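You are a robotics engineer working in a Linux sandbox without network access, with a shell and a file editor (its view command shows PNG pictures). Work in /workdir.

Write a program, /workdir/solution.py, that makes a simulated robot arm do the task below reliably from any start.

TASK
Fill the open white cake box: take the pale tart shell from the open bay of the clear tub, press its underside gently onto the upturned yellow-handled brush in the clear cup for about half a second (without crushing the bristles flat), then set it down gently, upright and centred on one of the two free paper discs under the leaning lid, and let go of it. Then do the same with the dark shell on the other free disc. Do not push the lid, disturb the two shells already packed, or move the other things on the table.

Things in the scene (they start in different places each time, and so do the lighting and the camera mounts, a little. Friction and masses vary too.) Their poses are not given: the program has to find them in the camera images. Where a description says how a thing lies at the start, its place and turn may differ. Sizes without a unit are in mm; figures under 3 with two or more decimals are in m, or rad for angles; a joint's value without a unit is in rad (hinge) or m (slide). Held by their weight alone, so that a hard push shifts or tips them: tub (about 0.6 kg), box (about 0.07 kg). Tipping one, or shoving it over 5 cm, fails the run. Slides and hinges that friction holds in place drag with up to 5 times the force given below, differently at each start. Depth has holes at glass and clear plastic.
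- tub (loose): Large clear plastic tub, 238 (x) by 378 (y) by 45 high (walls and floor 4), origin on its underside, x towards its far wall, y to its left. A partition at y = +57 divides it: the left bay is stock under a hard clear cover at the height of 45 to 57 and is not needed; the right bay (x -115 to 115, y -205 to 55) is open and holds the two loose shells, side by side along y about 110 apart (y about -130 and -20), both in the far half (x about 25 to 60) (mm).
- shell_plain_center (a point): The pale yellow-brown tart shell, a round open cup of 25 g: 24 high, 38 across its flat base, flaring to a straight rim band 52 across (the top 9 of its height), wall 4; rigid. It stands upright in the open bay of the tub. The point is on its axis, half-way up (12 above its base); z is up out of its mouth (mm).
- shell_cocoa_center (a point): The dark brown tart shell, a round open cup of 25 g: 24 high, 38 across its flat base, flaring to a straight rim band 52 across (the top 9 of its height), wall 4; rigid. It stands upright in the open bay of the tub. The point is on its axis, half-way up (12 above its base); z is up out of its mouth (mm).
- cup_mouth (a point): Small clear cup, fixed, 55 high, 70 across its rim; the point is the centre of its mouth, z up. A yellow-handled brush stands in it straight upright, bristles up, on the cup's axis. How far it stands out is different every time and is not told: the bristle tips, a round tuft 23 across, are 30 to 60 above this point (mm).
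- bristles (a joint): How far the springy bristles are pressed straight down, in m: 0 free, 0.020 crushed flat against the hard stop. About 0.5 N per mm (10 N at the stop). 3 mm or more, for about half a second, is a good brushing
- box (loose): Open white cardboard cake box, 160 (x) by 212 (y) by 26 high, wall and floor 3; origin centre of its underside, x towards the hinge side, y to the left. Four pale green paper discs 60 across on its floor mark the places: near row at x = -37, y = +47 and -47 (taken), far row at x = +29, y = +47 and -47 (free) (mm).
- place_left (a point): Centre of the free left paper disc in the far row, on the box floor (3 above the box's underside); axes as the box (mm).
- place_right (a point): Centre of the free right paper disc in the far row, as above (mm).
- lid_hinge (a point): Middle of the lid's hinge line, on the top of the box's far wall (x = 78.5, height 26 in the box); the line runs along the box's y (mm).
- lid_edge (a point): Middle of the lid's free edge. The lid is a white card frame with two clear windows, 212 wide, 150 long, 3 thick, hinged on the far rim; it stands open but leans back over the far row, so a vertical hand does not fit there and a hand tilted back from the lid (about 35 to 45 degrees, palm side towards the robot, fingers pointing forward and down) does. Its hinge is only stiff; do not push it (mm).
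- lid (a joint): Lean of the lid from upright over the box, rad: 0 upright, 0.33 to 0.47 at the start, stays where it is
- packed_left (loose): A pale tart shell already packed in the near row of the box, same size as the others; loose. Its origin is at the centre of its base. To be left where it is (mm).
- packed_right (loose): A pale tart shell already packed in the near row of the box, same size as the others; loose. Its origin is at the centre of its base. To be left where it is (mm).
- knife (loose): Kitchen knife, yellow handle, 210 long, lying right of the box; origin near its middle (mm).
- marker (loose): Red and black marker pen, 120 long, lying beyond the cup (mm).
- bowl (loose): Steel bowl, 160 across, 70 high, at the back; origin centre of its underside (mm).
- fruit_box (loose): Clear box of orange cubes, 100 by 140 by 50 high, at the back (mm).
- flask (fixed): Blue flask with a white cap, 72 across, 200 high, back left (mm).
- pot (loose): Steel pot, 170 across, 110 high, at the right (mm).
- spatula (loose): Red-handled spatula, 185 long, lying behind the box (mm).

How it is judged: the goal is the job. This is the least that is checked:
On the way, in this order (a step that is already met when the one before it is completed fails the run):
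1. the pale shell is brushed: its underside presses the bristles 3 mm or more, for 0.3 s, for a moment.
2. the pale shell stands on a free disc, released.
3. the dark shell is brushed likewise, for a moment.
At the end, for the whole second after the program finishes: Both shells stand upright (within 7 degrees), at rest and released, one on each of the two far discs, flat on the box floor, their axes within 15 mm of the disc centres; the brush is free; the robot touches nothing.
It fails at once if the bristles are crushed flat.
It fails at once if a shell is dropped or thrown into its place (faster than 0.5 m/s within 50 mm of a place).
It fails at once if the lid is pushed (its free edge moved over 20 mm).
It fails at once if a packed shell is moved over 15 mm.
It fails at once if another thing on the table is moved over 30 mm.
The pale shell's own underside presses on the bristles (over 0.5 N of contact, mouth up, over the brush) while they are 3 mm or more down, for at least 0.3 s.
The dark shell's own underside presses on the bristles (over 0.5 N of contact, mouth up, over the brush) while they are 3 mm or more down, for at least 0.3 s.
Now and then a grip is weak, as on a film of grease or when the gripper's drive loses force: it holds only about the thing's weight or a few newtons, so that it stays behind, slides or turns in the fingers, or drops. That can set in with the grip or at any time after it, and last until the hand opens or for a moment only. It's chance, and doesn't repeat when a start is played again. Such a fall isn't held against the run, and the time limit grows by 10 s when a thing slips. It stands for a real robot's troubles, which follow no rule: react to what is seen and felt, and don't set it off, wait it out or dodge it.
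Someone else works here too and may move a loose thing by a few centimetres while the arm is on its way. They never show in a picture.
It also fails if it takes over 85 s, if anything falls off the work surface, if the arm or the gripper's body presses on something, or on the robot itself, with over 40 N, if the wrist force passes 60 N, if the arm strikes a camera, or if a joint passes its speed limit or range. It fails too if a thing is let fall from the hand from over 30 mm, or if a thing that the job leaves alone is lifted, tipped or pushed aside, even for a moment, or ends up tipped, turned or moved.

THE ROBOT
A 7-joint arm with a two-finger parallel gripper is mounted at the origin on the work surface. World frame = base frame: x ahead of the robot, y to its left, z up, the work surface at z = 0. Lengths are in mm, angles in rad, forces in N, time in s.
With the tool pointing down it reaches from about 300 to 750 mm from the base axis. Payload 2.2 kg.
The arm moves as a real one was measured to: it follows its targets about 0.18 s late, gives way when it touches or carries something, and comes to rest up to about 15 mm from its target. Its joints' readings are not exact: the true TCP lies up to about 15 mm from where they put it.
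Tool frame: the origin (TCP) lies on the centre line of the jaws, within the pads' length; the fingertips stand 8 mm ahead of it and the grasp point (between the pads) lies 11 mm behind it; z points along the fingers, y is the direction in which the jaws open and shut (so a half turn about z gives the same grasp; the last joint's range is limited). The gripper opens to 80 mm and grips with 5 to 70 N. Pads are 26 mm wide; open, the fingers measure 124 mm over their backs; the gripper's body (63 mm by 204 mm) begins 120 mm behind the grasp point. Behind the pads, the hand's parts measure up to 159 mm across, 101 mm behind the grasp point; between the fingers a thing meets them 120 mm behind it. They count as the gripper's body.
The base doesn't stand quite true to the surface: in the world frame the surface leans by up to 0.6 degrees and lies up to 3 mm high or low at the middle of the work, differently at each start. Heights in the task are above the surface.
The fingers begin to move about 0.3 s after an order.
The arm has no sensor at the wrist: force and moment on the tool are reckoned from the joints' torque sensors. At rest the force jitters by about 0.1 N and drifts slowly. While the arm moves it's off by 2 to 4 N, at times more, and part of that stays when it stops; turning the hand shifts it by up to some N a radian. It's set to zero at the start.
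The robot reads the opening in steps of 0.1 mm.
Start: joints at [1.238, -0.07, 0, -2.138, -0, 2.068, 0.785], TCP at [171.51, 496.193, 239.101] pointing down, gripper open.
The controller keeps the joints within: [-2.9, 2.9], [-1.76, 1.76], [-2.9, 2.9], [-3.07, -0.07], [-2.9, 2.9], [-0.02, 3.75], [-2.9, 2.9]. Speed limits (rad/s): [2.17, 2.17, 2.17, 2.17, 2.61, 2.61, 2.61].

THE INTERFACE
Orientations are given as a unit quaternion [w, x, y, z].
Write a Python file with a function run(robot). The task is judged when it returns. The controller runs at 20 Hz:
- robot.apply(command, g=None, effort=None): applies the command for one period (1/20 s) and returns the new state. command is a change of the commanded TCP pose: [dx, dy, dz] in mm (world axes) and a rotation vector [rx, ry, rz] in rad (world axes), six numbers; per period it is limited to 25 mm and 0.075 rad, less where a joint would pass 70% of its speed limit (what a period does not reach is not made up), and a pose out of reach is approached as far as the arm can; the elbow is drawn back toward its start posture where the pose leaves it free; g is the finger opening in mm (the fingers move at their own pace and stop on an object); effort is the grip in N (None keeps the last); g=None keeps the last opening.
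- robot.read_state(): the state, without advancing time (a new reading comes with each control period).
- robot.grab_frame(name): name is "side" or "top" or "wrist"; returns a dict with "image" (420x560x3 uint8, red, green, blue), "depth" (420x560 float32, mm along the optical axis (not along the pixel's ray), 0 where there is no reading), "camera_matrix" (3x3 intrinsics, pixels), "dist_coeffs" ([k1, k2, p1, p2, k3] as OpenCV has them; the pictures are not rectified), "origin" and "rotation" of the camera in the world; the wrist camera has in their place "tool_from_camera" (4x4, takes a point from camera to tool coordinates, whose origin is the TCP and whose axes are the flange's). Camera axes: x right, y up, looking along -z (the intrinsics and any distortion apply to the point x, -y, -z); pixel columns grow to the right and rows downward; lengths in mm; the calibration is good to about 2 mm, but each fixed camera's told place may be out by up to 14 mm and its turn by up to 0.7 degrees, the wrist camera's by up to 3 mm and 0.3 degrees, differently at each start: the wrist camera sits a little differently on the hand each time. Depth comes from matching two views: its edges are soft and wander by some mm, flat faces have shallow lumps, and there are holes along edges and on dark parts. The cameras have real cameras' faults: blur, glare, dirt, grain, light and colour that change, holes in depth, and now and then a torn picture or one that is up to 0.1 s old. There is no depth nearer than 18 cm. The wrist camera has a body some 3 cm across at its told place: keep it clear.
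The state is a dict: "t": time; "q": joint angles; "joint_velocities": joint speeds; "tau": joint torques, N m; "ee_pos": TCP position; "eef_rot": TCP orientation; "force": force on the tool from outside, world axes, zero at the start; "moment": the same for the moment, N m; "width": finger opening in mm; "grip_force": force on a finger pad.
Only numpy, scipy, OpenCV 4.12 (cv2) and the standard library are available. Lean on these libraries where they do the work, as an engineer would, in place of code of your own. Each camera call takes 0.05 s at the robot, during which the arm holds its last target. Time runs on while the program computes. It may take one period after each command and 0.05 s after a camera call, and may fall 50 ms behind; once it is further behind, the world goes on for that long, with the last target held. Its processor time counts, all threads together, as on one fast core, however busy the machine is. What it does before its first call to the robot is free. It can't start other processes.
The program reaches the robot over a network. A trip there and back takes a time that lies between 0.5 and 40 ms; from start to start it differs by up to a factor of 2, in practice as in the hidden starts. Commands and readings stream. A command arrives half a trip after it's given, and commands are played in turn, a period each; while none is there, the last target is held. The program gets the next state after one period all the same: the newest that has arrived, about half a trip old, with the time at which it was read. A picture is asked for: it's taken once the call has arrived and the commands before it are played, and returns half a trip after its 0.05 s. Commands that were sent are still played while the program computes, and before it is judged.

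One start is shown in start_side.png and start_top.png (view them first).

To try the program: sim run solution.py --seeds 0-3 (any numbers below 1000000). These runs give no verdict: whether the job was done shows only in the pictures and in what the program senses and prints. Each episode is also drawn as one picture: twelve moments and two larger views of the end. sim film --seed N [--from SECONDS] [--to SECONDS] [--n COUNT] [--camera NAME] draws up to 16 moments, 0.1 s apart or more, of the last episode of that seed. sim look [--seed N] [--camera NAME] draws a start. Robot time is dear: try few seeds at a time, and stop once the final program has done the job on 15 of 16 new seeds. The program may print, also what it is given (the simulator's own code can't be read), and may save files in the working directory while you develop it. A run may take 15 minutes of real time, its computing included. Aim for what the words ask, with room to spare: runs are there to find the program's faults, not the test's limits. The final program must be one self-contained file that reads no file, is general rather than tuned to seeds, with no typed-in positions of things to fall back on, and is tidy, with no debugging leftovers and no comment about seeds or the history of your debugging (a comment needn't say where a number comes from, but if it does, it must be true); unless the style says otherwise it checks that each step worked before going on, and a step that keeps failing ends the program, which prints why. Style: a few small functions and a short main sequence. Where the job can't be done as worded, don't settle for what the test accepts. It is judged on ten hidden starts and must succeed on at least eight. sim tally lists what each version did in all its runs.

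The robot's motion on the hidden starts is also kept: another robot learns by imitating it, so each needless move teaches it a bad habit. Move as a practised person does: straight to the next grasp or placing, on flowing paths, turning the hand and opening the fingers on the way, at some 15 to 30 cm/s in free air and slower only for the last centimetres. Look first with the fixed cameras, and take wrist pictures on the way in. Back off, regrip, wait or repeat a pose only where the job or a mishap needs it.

View /workdir/start_side.png

View /workdir/start_top.png

```bash
cd /workdir; ls -la; sim --help; sim run --help; sim look --help; sim film --help; nproc; python3 -c "import sys;print(sys.version)"; pip list 2>/dev/null
```

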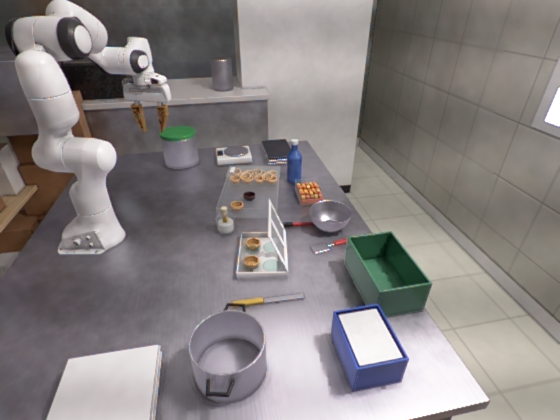

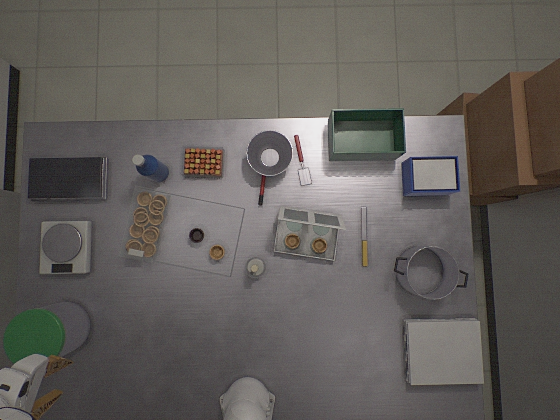

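```text
total 644
drwxr-xr-x  3 agent agent   4096 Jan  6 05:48 .
drwxr-xr-x 23 root  root    4096 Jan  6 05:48 ..
drwxr-xr-x  2 agent agent   4096 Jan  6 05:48 pics
-rw-r--r--  1 agent agent 262566 Jan  1  1970 start_side.png
-rw-r--r--  1 agent agent 377573 Jan  1  1970 start_top.png
usage: sim [-h] {run,look,film,tally} ...

positional arguments:
  {run,look,film,tally}

options:
  -h, --help            show this help message and exit
usage: sim run [-h] [--seeds SEEDS] [--film] program

positional arguments:
  program

options:
  -h, --help     show this help message and exit
  --seeds SEEDS
  --film
usage: sim look [-h] [--seed SEED] [--camera CAMERA]

options:
  -h, --help       show this help message and exit
  --seed SEED
  --camera CAMERA
usage: sim film [-h] [--seed SEED] [--from START] [--to STOP] [--n N]
                [--camera CAMERA]

options:
  -h, --help       show this help message and exit
  --seed SEED
  --from START
  --to STOP
  --n N
  --camera CAMERA
4
3.13.15 (main, Aug  5 2026, 12:25:43) [GCC 15.3.0]
```

```bash
cd /workdir; mkdir -p dev data; cat > dev/probe.py <<'E'
import numpy as np, pickle, time, os
def run(robot):
    s=robot.read_state(); print(s)
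    d={'s':s}
    for n in ('top','side','wrist'):
        d[n]=[robot.grab_frame(n) for _ in range(2)]
        print(n,{k:v for k,v in d[n][0].items() if k not in('image','depth')})
    k=len([f for f in os.listdir('/workdir/data') if f.startswith('p')])
    pickle.dump(d,open('/workdir/data/p%d_%d.pkl'%(k,os.getpid()),'wb'))
E
sim run dev/probe.py --seeds 0-3; ls data pics; sim tally; python3 -c "import cv2,scipy,numpy;print(cv2.__version__,scipy.__version__,numpy.__version__)"; python3 -c "import matplotlib"
```

```text
seed 0: ran (1.82 s)
  peaks (forces smoothed over 0.04 s; joint_speed as a share of its limit): {'wrist_N': 0.08, 'joint_speed': 0.0}
  printed:
    {'t': 0.0, 'q': array([ 1.23799892e+00, -7.14023001e-02, -1.62616749e-05, -2.13750400e+00,
            8.74720566e-08,  2.06780278e+00,  7.85001963e-01]), 'joint_velocities': array([-4.56949301e-04, -5.47692064e-04, -6.16122269e-04, -2.96292758e-04,
            1.58206336e-04,  9.81961684e-04,  9.31030305e-05]), 'tau': array([ -0.06974805, -27.6050963 ,  -0.11487108,  22.36693723,
             0.56874857,   2.3041087 ,   0.1781277 ]), 'ee_pos': array([171.62636265, 496.50153512, 240.00074742]), 'eef_rot': array([-4.94000513e-04,  8.14464390e-01,  5.80212921e-01,  6.92376186e-04]), 'force': array([0., 0., 0.]), 'moment': array([-0.00199518, -0.00129056, -0.00300107]), 'grip_force': 0.0, 'width': 80.49999999999999}
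    top {'camera_matrix': array([[360.22,   0.  , 279.5 ],
           [  0.  , 360.22, 209.5 ],
           [  0.  ,   0.  ,   1.  ]]), 'dist_coeffs': array([0., 0., 0., 0., 0.]), 'origin': array([ 525.88772831, -140.5975845 , 1275.70161175]), 'rotation': array([ 0.70817412,  0.03440424, -0.02942358, -0.704585  ])}
    side {'camera_matrix': array([[341.8625 ,   0.     , 283.56   ],
           [  0.     , 341.38125, 212.11625],
           [  0.     ,   0.     ,   1.     ]]), 'dist_coeffs': array([-0.05513,  0.06234, -0.00062,  0.00087, -0.02063]), 'origin': array([  428.26735101, -1087.37782004,   741.27061341]), 'rotation': array([ 0.87159941,  0.47814728, -0.04295643, -0.09921893])}
    wrist {'camera_matrix': array([[292.01666667,   0.        , 279.5       ],
           [  0.        , 296.15833333, 209.5       ],
           [  0.        ,   0.        ,   1.        ]]), 'dist_coeffs': array([-0.0428, -0.001 ,  0.    ,  0.    ,  0.    ]), 'tool_from_camera': array([[ 1.42357831e-03,  9.71434013e-01,  2.37305565e-01,
             6.99936829e+01],
           [ 9.99998265e-01, -1.66810563e-03,  8.29642188e-04,
            -2.45469291e+01],
           [ 1.20179339e-03,  2.37303972e-01, -9.71434702e-01,
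            -1.76446877e+02],
           [ 0.00000000e+00,  0.00000000e+00,  0.00000000e+00,
             1.00000000e+00]])}
seed 1: ran (1.72 s)
  peaks (forces smoothed over 0.04 s; joint_speed as a share of its limit): {'wrist_N': 0.1, 'joint_speed': 0.0}
  printed:
    {'t': 0.0, 'q': array([ 1.23800010e+00, -7.13931102e-02,  1.21478096e-07, -2.13750209e+00,
            1.92218390e-07,  2.06780600e+00,  7.84999393e-01]), 'joint_velocities': array([-3.81883225e-04,  1.54773200e-04,  7.27435193e-04,  8.00019297e-06,
            2.87460256e-04,  4.02652780e-04,  2.57251739e-04]), 'tau': array([ -0.23687916, -27.36514718,  -0.28462362,  22.44752907,
             0.58343194,   2.33061248,   0.17829576]), 'ee_pos': array([171.61804296, 496.50537901, 239.99709359]), 'eef_rot': array([-4.92388887e-04,  8.14458577e-01,  5.80221084e-01,  6.91030801e-04]), 'force': array([0., 0., 0.]), 'moment': array([ 0.00296148, -0.00677574,  0.00200467]), 'grip_force': 0.0, 'width': 80.49999999999999}
    top {'camera_matrix': array([[360.22,   0.  , 279.5 ],
           [  0.  , 360.22, 209.5 ],
           [  0.  ,   0.  ,   1.  ]]), 'dist_coeffs': array([0., 0., 0., 0., 0.]), 'origin': array([ 525.4694694 , -109.11771193, 1249.34119742]), 'rotation': array([ 0.71193067,  0.02338353, -0.03745358, -0.7008603 ])}
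    side {'camera_matrix': array([[341.8625 ,   0.     , 283.56   ],
           [  0.     , 341.38125, 212.11625],
           [  0.     ,   0.     ,   1.     ]]), 'dist_coeffs': array([-0.05513,  0.06234, -0.00062,  0.00087, -0.02063]), 'origin': array([  450.98033606, -1086.22794473,   742.54944215]), 'rotation': array([ 0.87293431,  0.47924776, -0.03604675, -0.08371321])}
    wrist {'camera_matrix': array([[292.01666667,   0.        , 279.5       ],
           [  0.        , 296.15833333, 209.5       ],
           [  0.        ,   0.        ,   1.        ]]), 'dist_coeffs': array([-0.0428, -0.001 ,  0.    ,  0.    ,  0.    ]), 'tool_from_camera': array([[ 1.42357831e-03,  9.71434013e-01,  2.37305565e-01,
             6.99939465e+01],
           [ 9.99998265e-01, -1.66810563e-03,  8.29642188e-04,
            -2.45494984e+01],
           [ 1.20179339e-03,  2.37303972e-01, -9.71434702e-01,
            -1.76446799e+02],
           [ 0.00000000e+00,  0.00000000e+00,  0.00000000e+00,
             1.00000000e+00]])}
seed 2: ran (1.79 s)
  peaks (forces smoothed over 0.04 s; joint_speed as a share of its limit): {'wrist_N': 0.1, 'joint_speed': 0.0}
  printed:
    {'t': 0.0, 'q': array([ 1.23800148e+00, -7.14025703e-02, -2.48702617e-05, -2.13750470e+00,
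           -1.30778179e-06,  2.06780723e+00,  7.85000352e-01]), 'joint_velocities': array([5.13687941e-04, 9.32185772e-04, 5.36160288e-04, 1.67243456e-04,
           5.04690315e-04, 5.19622565e-04, 6.31505403e-05]), 'tau': array([ -0.02835233, -27.65422367,  -0.08887951,  22.35280844,
             0.57393231,   2.30077012,   0.15872902]), 'ee_pos': array([171.62995393, 496.50144341, 240.00095601]), 'eef_rot': array([-4.94912769e-04,  8.14465478e-01,  5.80211392e-01,  6.94190484e-04]), 'force': array([0., 0., 0.]), 'moment': array([ 0.00074584,  0.00389109, -0.00211923]), 'grip_force': 0.0, 'width': 80.49999999999999}
    top {'camera_matrix': array([[360.22,   0.  , 279.5 ],
           [  0.  , 360.22, 209.5 ],
           [  0.  ,   0.  ,   1.  ]]), 'dist_coeffs': array([0., 0., 0., 0., 0.]), 'origin': array([ 517.74274654, -151.01707293, 1257.86210248]), 'rotation': array([-0.70598434, -0.04680231,  0.01868371,  0.70643229])}
    side {'camera_matrix': array([[341.8625 ,   0.     , 283.56   ],
           [  0.     , 341.38125, 212.11625],
           [  0.     ,   0.     ,   1.     ]]), 'dist_coeffs': array([-0.05513,  0.06234, -0.00062,  0.00087, -0.02063]), 'origin': array([  430.73734261, -1075.97389303,   742.70505235]), 'rotation': array([ 0.86809995,  0.48706062, -0.05806263, -0.07617853])}
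    wrist {'camera_matrix': array([[292.01666667,   0.        , 279.5       ],
           [  0.        , 296.15833333, 209.5       ],
           [  0.        ,   0.        ,   1.        ]]), 'dist_coeffs': array([-0.0428, -0.001 ,  0.    ,  0.    ,  0.    ]), 'tool_from_camera': array([[ 1.42357831e-03,  9.71434013e-01,  2.37305565e-01,
             6.99928525e+01],
           [ 9.99998265e-01, -1.66810563e-03,  8.29642188e-04,
            -2.45525489e+01],
           [ 1.20179339e-03,  2.37303972e-01, -9.71434702e-01,
            -1.76446656e+02],
           [ 0.00000000e+00,  0.00000000e+00,  0.00000000e+00,
             1.00000000e+00]])}
seed 3: ran (1.75 s)
  peaks (forces smoothed over 0.04 s; joint_speed as a share of its limit): {'wrist_N': 0.06, 'joint_speed': 0.0}
  printed:
    {'t': 0.0, 'q': array([ 1.23799405e+00, -7.14025764e-02, -7.56023198e-05, -2.13750515e+00,
            2.29286355e-06,  2.06780498e+00,  7.85000666e-01]), 'joint_velocities': array([ 1.30858157e-04,  1.00093137e-03,  1.75688594e-04,  1.43367040e-04,
            3.45416191e-05, -9.60003772e-04,  1.76047448e-05]), 'tau': array([  0.24819897, -27.61535388,   0.19558609,  22.34445023,
             0.58001661,   2.3128342 ,   0.17982652]), 'ee_pos': array([171.65739866, 496.49103691, 240.00055194]), 'eef_rot': array([-4.96876240e-04,  8.14482903e-01,  5.80186932e-01,  6.91141336e-04]), 'force': array([0., 0., 0.]), 'moment': array([-0.001971  , -0.00274004, -0.00419   ]), 'grip_force': 0.0, 'width': 80.49999999999999}
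    top {'camera_matrix': array([[360.22,   0.  , 279.5 ],
           [  0.  , 360.22, 209.5 ],
           [  0.  ,   0.  ,   1.  ]]), 'dist_coeffs': array([0., 0., 0., 0., 0.]), 'origin': array([ 535.14930111, -149.01177846, 1286.7488471 ]), 'rotation': array([ 0.71211871,  0.02277401, -0.01991803, -0.70140684])}
    side {'camera_matrix': array([[341.8625 ,   0.     , 283.56   ],
           [  0.     , 341.38125, 212.11625],
           [  0.     ,   0.     ,   1.     ]]), 'dist_coeffs': array([-0.05513,  0.06234, -0.00062,  0.00087, -0.02063]), 'origin': array([  438.06321991, -1067.18151715,   733.56632574]), 'rotation': array([ 0.87572951,  0.47479691, -0.05204443, -0.0704067 ])}
    wrist {'camera_matrix': array([[292.01666667,   0.        , 279.5       ],
           [  0.        , 296.15833333, 209.5       ],
           [  0.        ,   0.        ,   1.        ]]), 'dist_coeffs': array([-0.0428, -0.001 ,  0.    ,  0.    ,  0.    ]), 'tool_from_camera': array([[ 1.42357831e-03,  9.71434013e-01,  2.37305565e-01,
             6.99940808e+01],
           [ 9.99998265e-01, -1.66810563e-03,  8.29642188e-04,
            -2.45485409e+01],
           [ 1.20179339e-03,  2.37303972e-01, -9.71434702e-01,
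            -1.76446837e+02],
           [ 0.00000000e+00,  0.00000000e+00,  0.00000000e+00,
             1.00000000e+00]])}
4 run
data:
p0_870.pkl
p1_874.pkl
p2_873.pkl
p3_872.pkl

pics:
version 1, dev/probe.py: 4 runs, on seeds 0-3; peak wrist force 0 N, highest fall 0 mm, largest shift of a thing to be left alone 0 mm
The program as it stands hasn't run.
4.12.0 1.16.1 2.3.5
Traceback (most recent call last):
  File "<string>", line 1, in <module>
    import matplotlib
ModuleNotFoundError: No module named 'matplotlib'
```

```bash
cd /workdir; ls pics; cat > dev/v.py <<'E'
import pickle,glob,cv2,numpy as np
from scipy.spatial.transform import Rotation as Ro
fs=sorted(glob.glob('data/p*.pkl'))
ims=[];ds=[];ss=[]
def cloud(f):
    K=f['camera_matrix'];u,v=np.meshgrid(np.arange(560),np.arange(420))
    p=cv2.undistortPoints(np.stack([u,v],-1).reshape(-1,1,2).astype(np.float32),K,f['dist_coeffs']).reshape(420,560,2)
    d=f['depth'];P=np.stack([p[...,0]*d,-p[...,1]*d,-d],-1)
    R=Ro.from_quat(f['rotation'],scalar_first=True).as_matrix()
    return P@R.T+f['origin']
for fn in fs:
    d=pickle.load(open(fn,'rb'));f=d['top'][0]
    ims.append(cv2.resize(f['image'][150:310,110:390,::-1],None,fx=3.4,fy=3.4,interpolation=cv2.INTER_CUBIC))
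    z=cloud(f)[...,2];c=cv2.applyColorMap(np.clip((z+20)*1.5,0,255).astype(np.uint8),cv2.COLORMAP_TURBO);c[f['depth']==0]=0
    ds.append(cv2.resize(c[150:310,110:390],None,fx=3.4,fy=3.4,interpolation=cv2.INTER_NEAREST))
    ss.append(cv2.resize(d['side'][0]['image'][150:310,140:420,::-1],None,fx=3.4,fy=3.4,interpolation=cv2.INTER_CUBIC))
g=lambda a:np.vstack([np.hstack(a[:2]),np.hstack(a[2:4])])
cv2.imwrite('a.png',g(ims));cv2.imwrite('b.png',g(ds));cv2.imwrite('c.png',g(ss));cv2.imwrite('d.png',d['wrist'][0]['image'][...,::-1])
E
python3 dev/v.py
```

View /workdir/a.png

View /workdir/b.png

View /workdir/c.png

View /workdir/d.png

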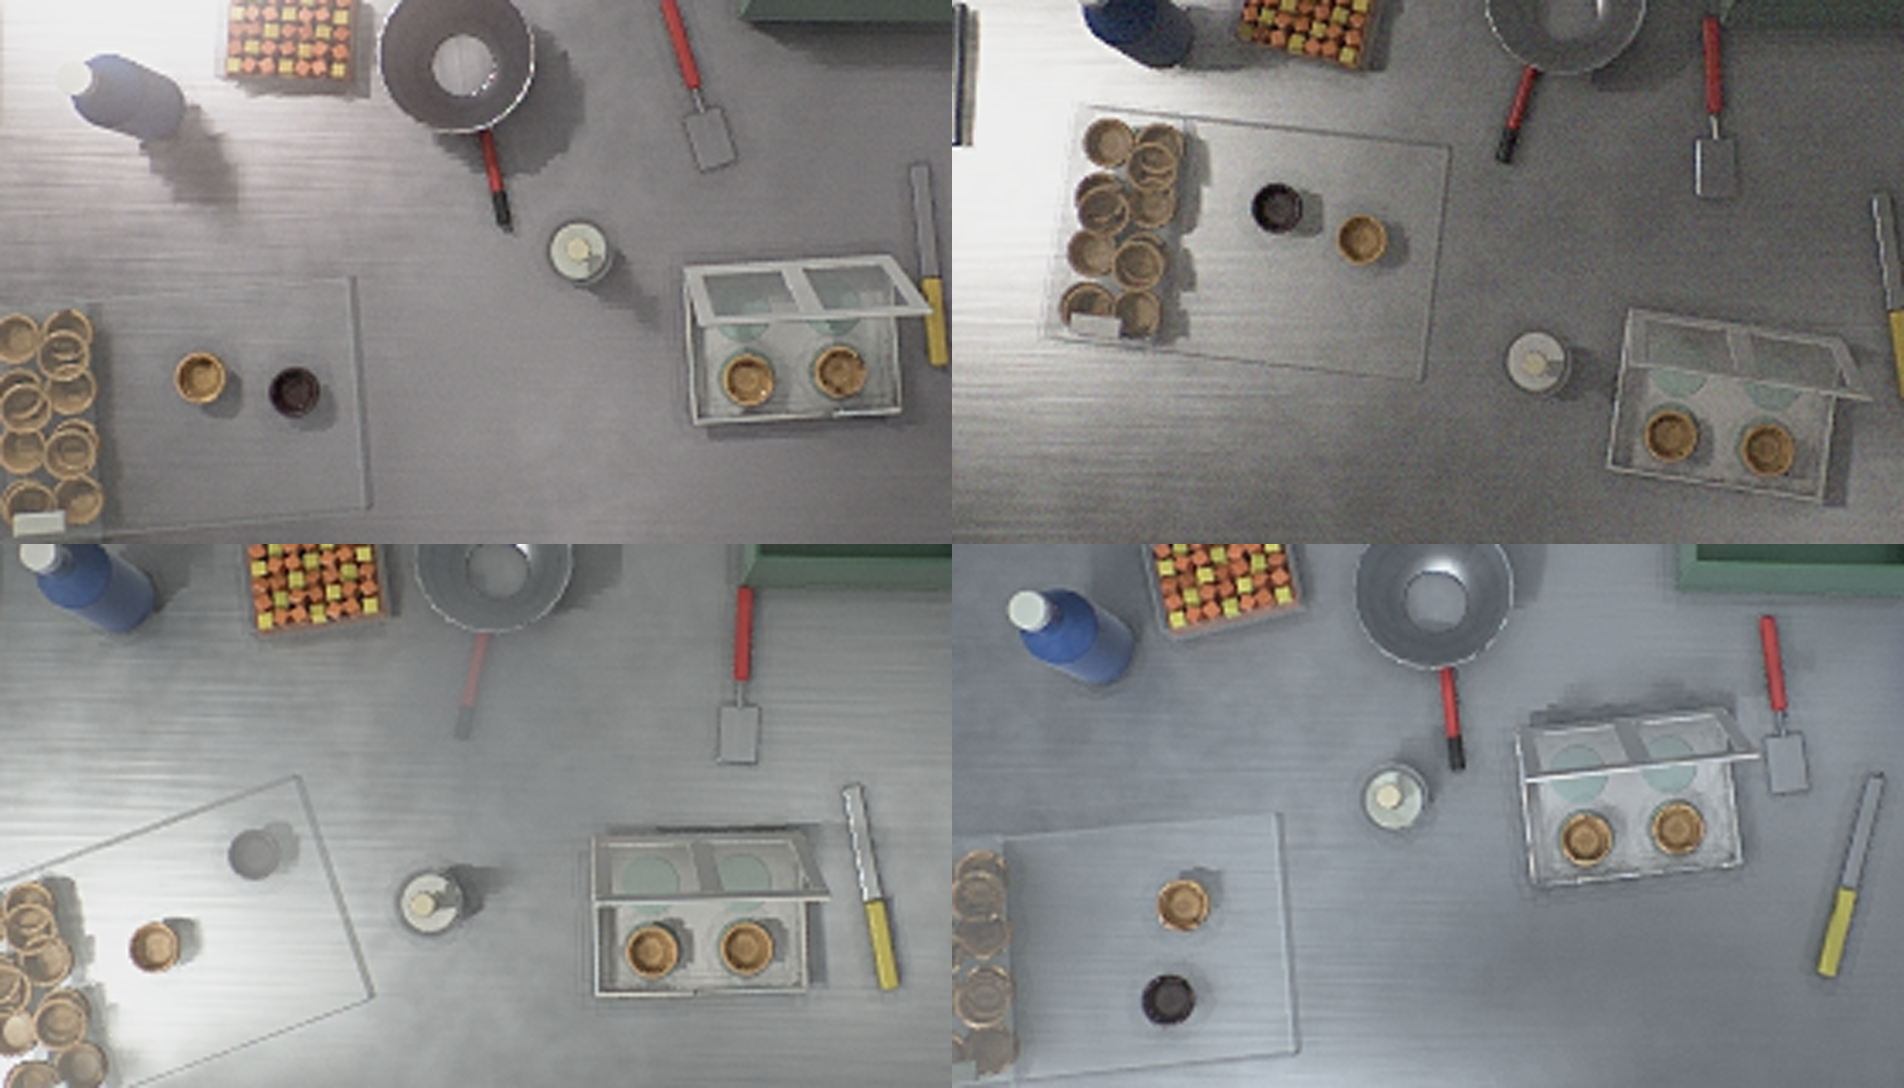

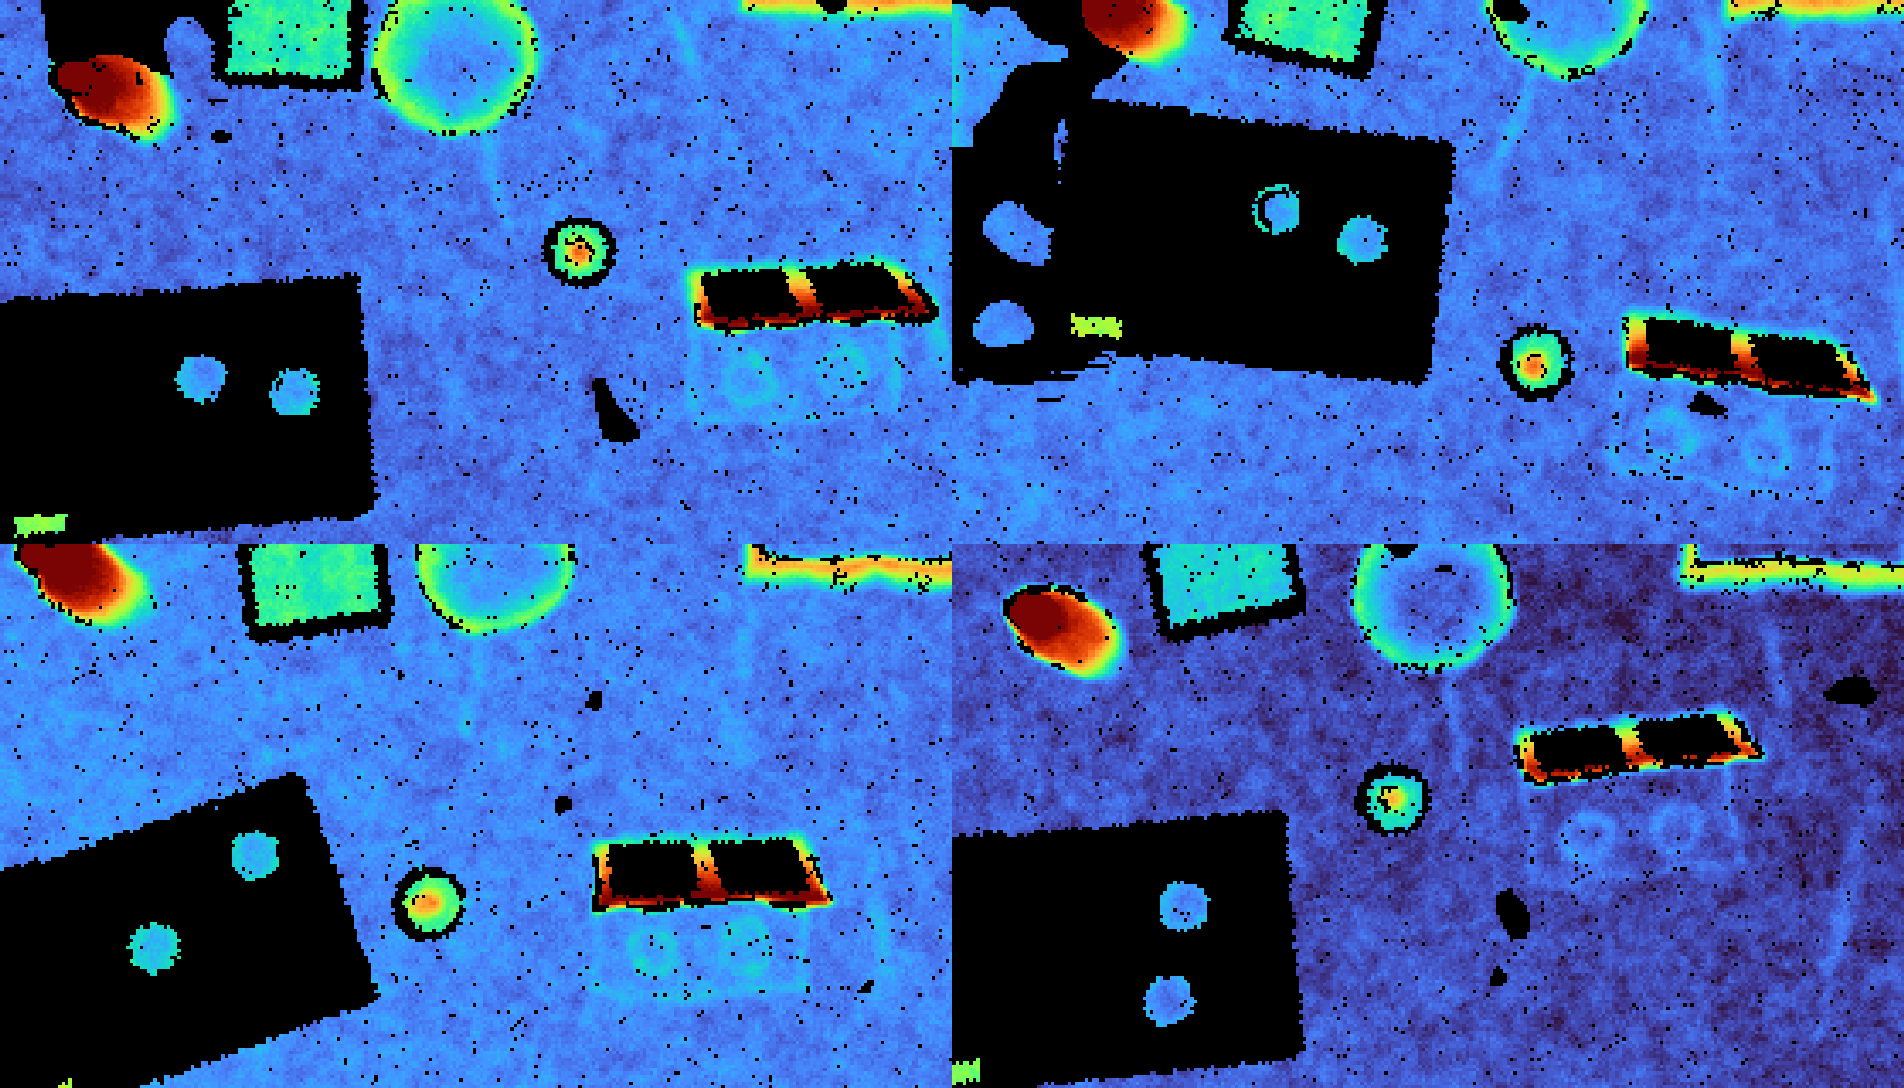

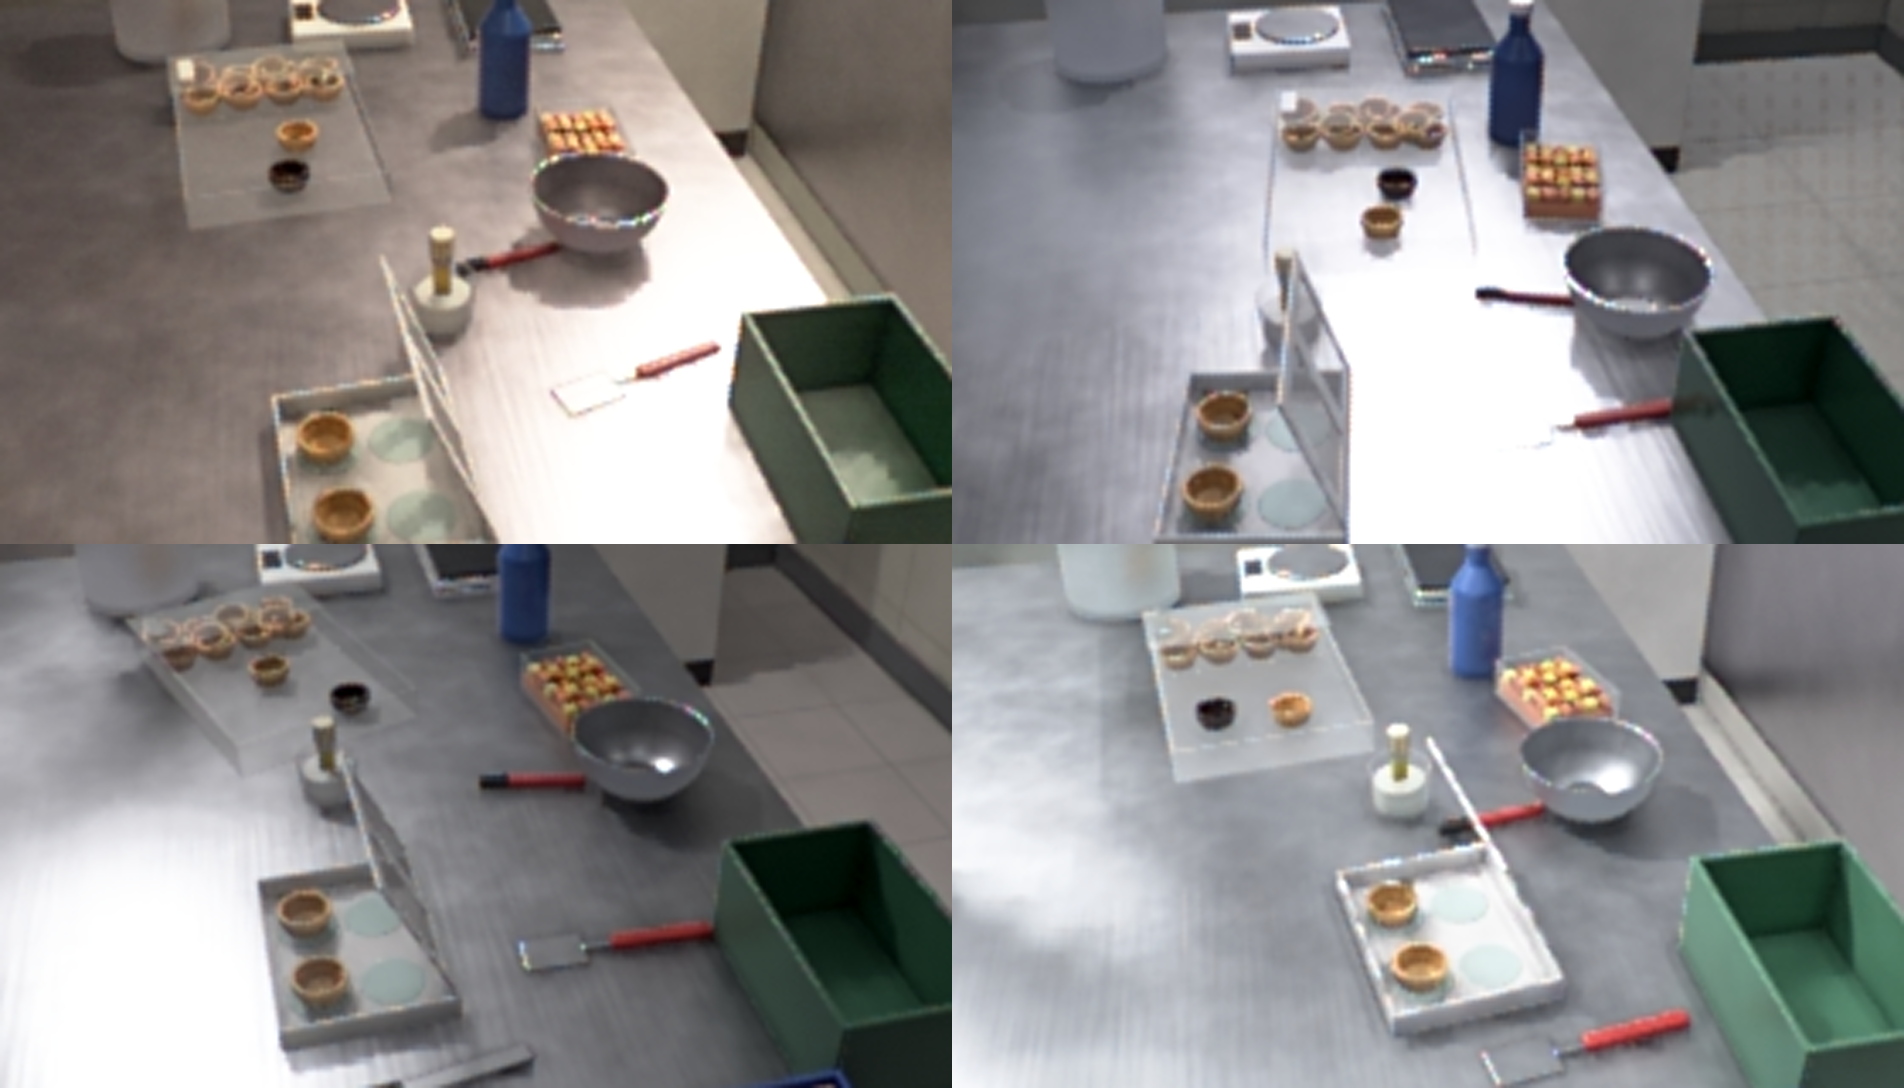

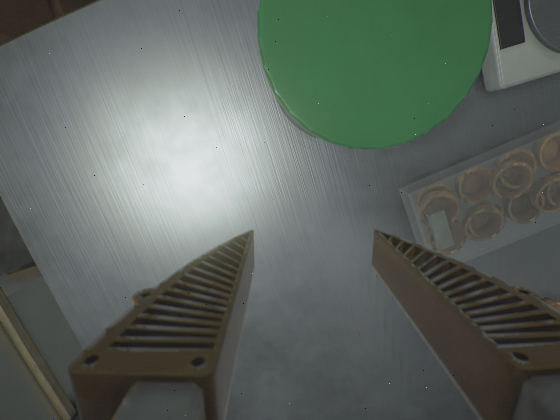

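```bash
cd /workdir; cat > dev/base.py <<'E'
import cv2
import numpy as np
from scipy.spatial.transform import Rotation

cv2.setNumThreads(1)
UP = np.array([0.0, 0.0, 1.0])
class Failure(Exception):
    pass

def rot(quat):
    return Rotation.from_quat(quat, scalar_first=True).as_matrix()

def heading(yaw):
    return np.array([np.cos(yaw), np.sin(yaw), 0.0])

class View:
    """A picture together with its camera's pose in the world (OpenCV camera axes)."""
    def __init__(self, frame, tcp=None, hand=None):
        self.image, self.depth = frame["image"], frame["depth"]
        self.K, self.dist = frame["camera_matrix"], frame["dist_coeffs"]
        if tcp is None:
            self.origin, R = frame["origin"], rot(frame["rotation"])
        else:
            mount = frame["tool_from_camera"]
            self.origin, R = tcp + hand @ mount[:3, 3], hand @ mount[:3, :3]
        self.R = R * [1, -1, -1]

    def project(self, points):
        c = (points - self.origin) @ self.R
        xy = c[..., :2] / np.maximum(c[..., 2:], 1.0)
        x, y = np.moveaxis(np.clip(xy, -1.5, 1.5), -1, 0)
        k1, k2, p1, p2, k3 = self.dist
        r2 = x * x + y * y
        s = 1 + r2 * (k1 + r2 * (k2 + r2 * k3))
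        u = x * s + 2 * p1 * x * y + p2 * (r2 + 2 * x * x)
        v = y * s + 2 * p2 * x * y + p1 * (r2 + 2 * y * y)
        return np.stack([u * self.K[0, 0] + self.K[0, 2], v * self.K[1, 1] + self.K[1, 2]], -1)

    def rays(self, pixels):
        xy = cv2.undistortPoints(np.float32(pixels).reshape(-1, 1, 2), self.K, self.dist)[:, 0]
        return np.c_[xy, np.ones(len(xy))] @ self.R.T

    def cloud(self, step):
        v, u = np.nonzero(self.depth[::step, ::step] > 0)
        u, v = u * step, v * step
        return self.origin + self.rays(np.c_[u, v]) * self.depth[v, u, None]

    def sample(self, picture, points, mode=cv2.INTER_LINEAR):
        return cv2.remap(picture, np.float32(self.project(points)), None, mode, borderMode=cv2.BORDER_REPLICATE)

def fit_plane(points, bands=(12, 6, 4)):
    A = np.c_[points[:, :2], np.ones(len(points))]
    near = points[np.abs(points[:, 2]) < 35, 2]
    plane = np.array([0, 0, np.median(near)])
    for band in bands:
        on = np.abs(points[:, 2] - A @ plane) < band
        plane = np.linalg.lstsq(A[on], points[on, 2], rcond=None)[0]
    return plane

CELL=3.0
GRID = np.stack(np.meshgrid(np.arange(150, 850, CELL), np.arange(-600, 600, CELL), indexing="ij"), -1)

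def ring_mean(picture, inner, outer):
    n = int(outer / CELL) + 1
    r = np.hypot(*np.mgrid[-n:n + 1, -n:n + 1]) * CELL
    kernel = np.float32((r >= inner) & (r <= outer))
    return cv2.filter2D(np.float32(picture), -1, kernel / kernel.sum())

def peak(score):
    at = np.unravel_index(np.argmax(score), score.shape)
    return GRID[at], score[at]

def survey(view, dbg=None):
    plane = fit_plane(view.cloud(5))
    table = GRID @ plane[:2] + plane[2]
    level = lambda h: np.dstack([GRID, table + h])
    log = np.log(np.float32(view.image) + 8)
    warm = view.sample(log[..., 0] - log[..., 2], level(22))
    light = view.sample(log.mean(2), level(22))
    hole = view.sample(np.float32(view.depth == 0), level(30))
    # tub
    best=(-9,)
    small=np.float32(hole[::2,::2]*2-1)
    pad=np.pad(small,40,constant_values=0)
    u,v=np.mgrid[-40:41,-40:41]*2*CELL
    for yaw in np.radians(np.arange(-60,61,2)):
        a,b=u*np.cos(yaw)+v*np.sin(yaw), -u*np.sin(yaw)+v*np.cos(yaw)
        d=np.maximum(abs(a)-122,abs(b)-192)
        k=np.float32(np.clip(-d/3,-1,1)*(abs(d)<18))
        s=cv2.filter2D(small,-1,k/abs(k).sum(),borderType=cv2.BORDER_CONSTANT)
        at=np.unravel_index(s.argmax(),s.shape)
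        if s[at]>best[0]: best=(s[at],GRID[at[0]*2,at[1]*2],yaw)
    _,tub,tyaw=best
    rel=GRID-tub
    a,b=rel@heading(tyaw)[:2],rel@heading(tyaw+np.pi/2)[:2]
    bay=(abs(a)<105)&(b>-180)&(b<45)
    island=ring_mean(hole,30,40)-ring_mean(hole,0,22)
    pale=ring_mean(warm,0,24)-ring_mean(warm,31,42)
    dark=ring_mean(light,31,42)-ring_mean(light,0,24)
    p,ps=peak(np.where(bay,pale+0.15*island,-9))
    far=np.linalg.norm(GRID-p,axis=2)>50
    d,ds=peak(np.where(bay&far,dark+0.3*island,-9))
    # cup
    z=view.origin[2]+view.sample(view.depth,level(60),cv2.INTER_NEAREST)*((level(60)-view.origin)[...,2]/((level(60)-view.origin)@view.R[:,2]))-table
    valid=view.sample(view.depth,level(60),cv2.INTER_NEAREST)>0
    tall=valid&(z>30)&(z<135); flat=valid&(z<22)
    cup=ring_mean(tall,0,24)+ring_mean(flat,46,62)+ring_mean(~valid,29,38)
    c,cs=peak(cup)
    # box
    out=(abs(a)>130)|(abs(b)>200)
    low=ring_mean(flat|(valid&(z<35)),0,30)>0.5
    pk=np.where(out&low,pale,-9)
    cand=[]
    for _ in range(6):
        q,s=peak(pk);cand.append((q,s));pk[np.linalg.norm(GRID-q,axis=2)<50]=-9
    pairs=[(min(s,t),q,r) for q,s in cand for r,t in cand if q[1]>r[1] and abs(np.linalg.norm(q-r)-94)<15]
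    bs,l,r=max(pairs,key=lambda x:x[0])
    byaw=np.arctan2(*(l-r)[::-1])-np.pi/2
    box=(l+r)/2+37*heading(byaw)[:2]
    if dbg is not None:
        print('tub %.2f'%best[0],tub,np.degrees(tyaw).round(),'pale',p,'%.2f'%ps,'dark',d,'%.2f'%ds,'cup',c,'%.2f'%cs,'box',box.round(),np.degrees(byaw).round(),np.round([s for q,s in cand],2),plane.round(3))
        im=view.sample(view.image,level(22))[...,::-1].copy()
        px=lambda q:(int(round((q[1]+600)/CELL)),int(round((q[0]-150)/CELL)))
        for q in (p,d,c,l,r): cv2.circle(im,px(q),11,(0,0,255),1)
        cv2.polylines(im,[np.int32([px(tub+i*119*heading(tyaw)[:2]+j*189*heading(tyaw+np.pi/2)[:2]) for i,j in((1,1),(1,-1),(-1,-1),(-1,1))])],True,(0,255,0))
        dbg.append(im[::-1,::-1])
    return dict(tub=tub,tyaw=tyaw,pale=p,dark=d,cup=c,box=box,byaw=byaw)
E
cat > dev/t1.py <<'E'
import sys;sys.path.insert(0,'dev')
from base import *
import glob,pickle,time
o=[]
for fn in sorted(glob.glob('data/p*.pkl')):
    d=pickle.load(open(fn,'rb'));t=time.time();survey(View(d['top'][0]),o);print(time.time()-t)
cv2.imwrite('a.png',cv2.resize(np.vstack([np.hstack(o[:2]),np.hstack(o[2:4])]),None,fx=2,fy=2))
E
python3 dev/t1.py
```

View /workdir/a.png

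```text
tub 0.72 [396. 264.] 6.0 pale [426. 240.] 0.70 dark [414. 144.] 1.20 cup [ 561. -147.] 2.63 box [ 475. -363.] 7.0 [0.53 0.52 0.3  0.26 0.24 0.23] [ 0.006 -0.006  1.328]
0.3595724105834961
tub 0.64 [594. 180.] -6.0 pale [597.  69.] 0.68 dark [627. 156.] 1.29 cup [ 474. -111.] 2.62 box [ 431. -294.] -9.0 [0.51 0.49 0.29 0.27 0.24 0.22] [0.004 0.009 3.539]
0.34381866455078125
tub 0.63 [432. 288.] 20.0 pale [435. 291.] 0.46 dark [528. 195.] 0.58 cup [483.  12.] 2.66 box [ 472. -253.] 4.0 [0.5  0.5  0.33 0.27 0.26 0.25] [-4.0000e-03  5.0000e-03  1.1942e+01]
0.302870512008667
tub 0.73 [420. 300.] 8.0 pale [468. 207.] 0.66 dark [378. 219.] 1.08 cup [576.   0.] 2.59 box [ 583. -234.] 7.0 [0.49 0.48 0.33 0.28 0.26 0.25] [-0.009  0.008 -0.524]
0.25788259506225586
```

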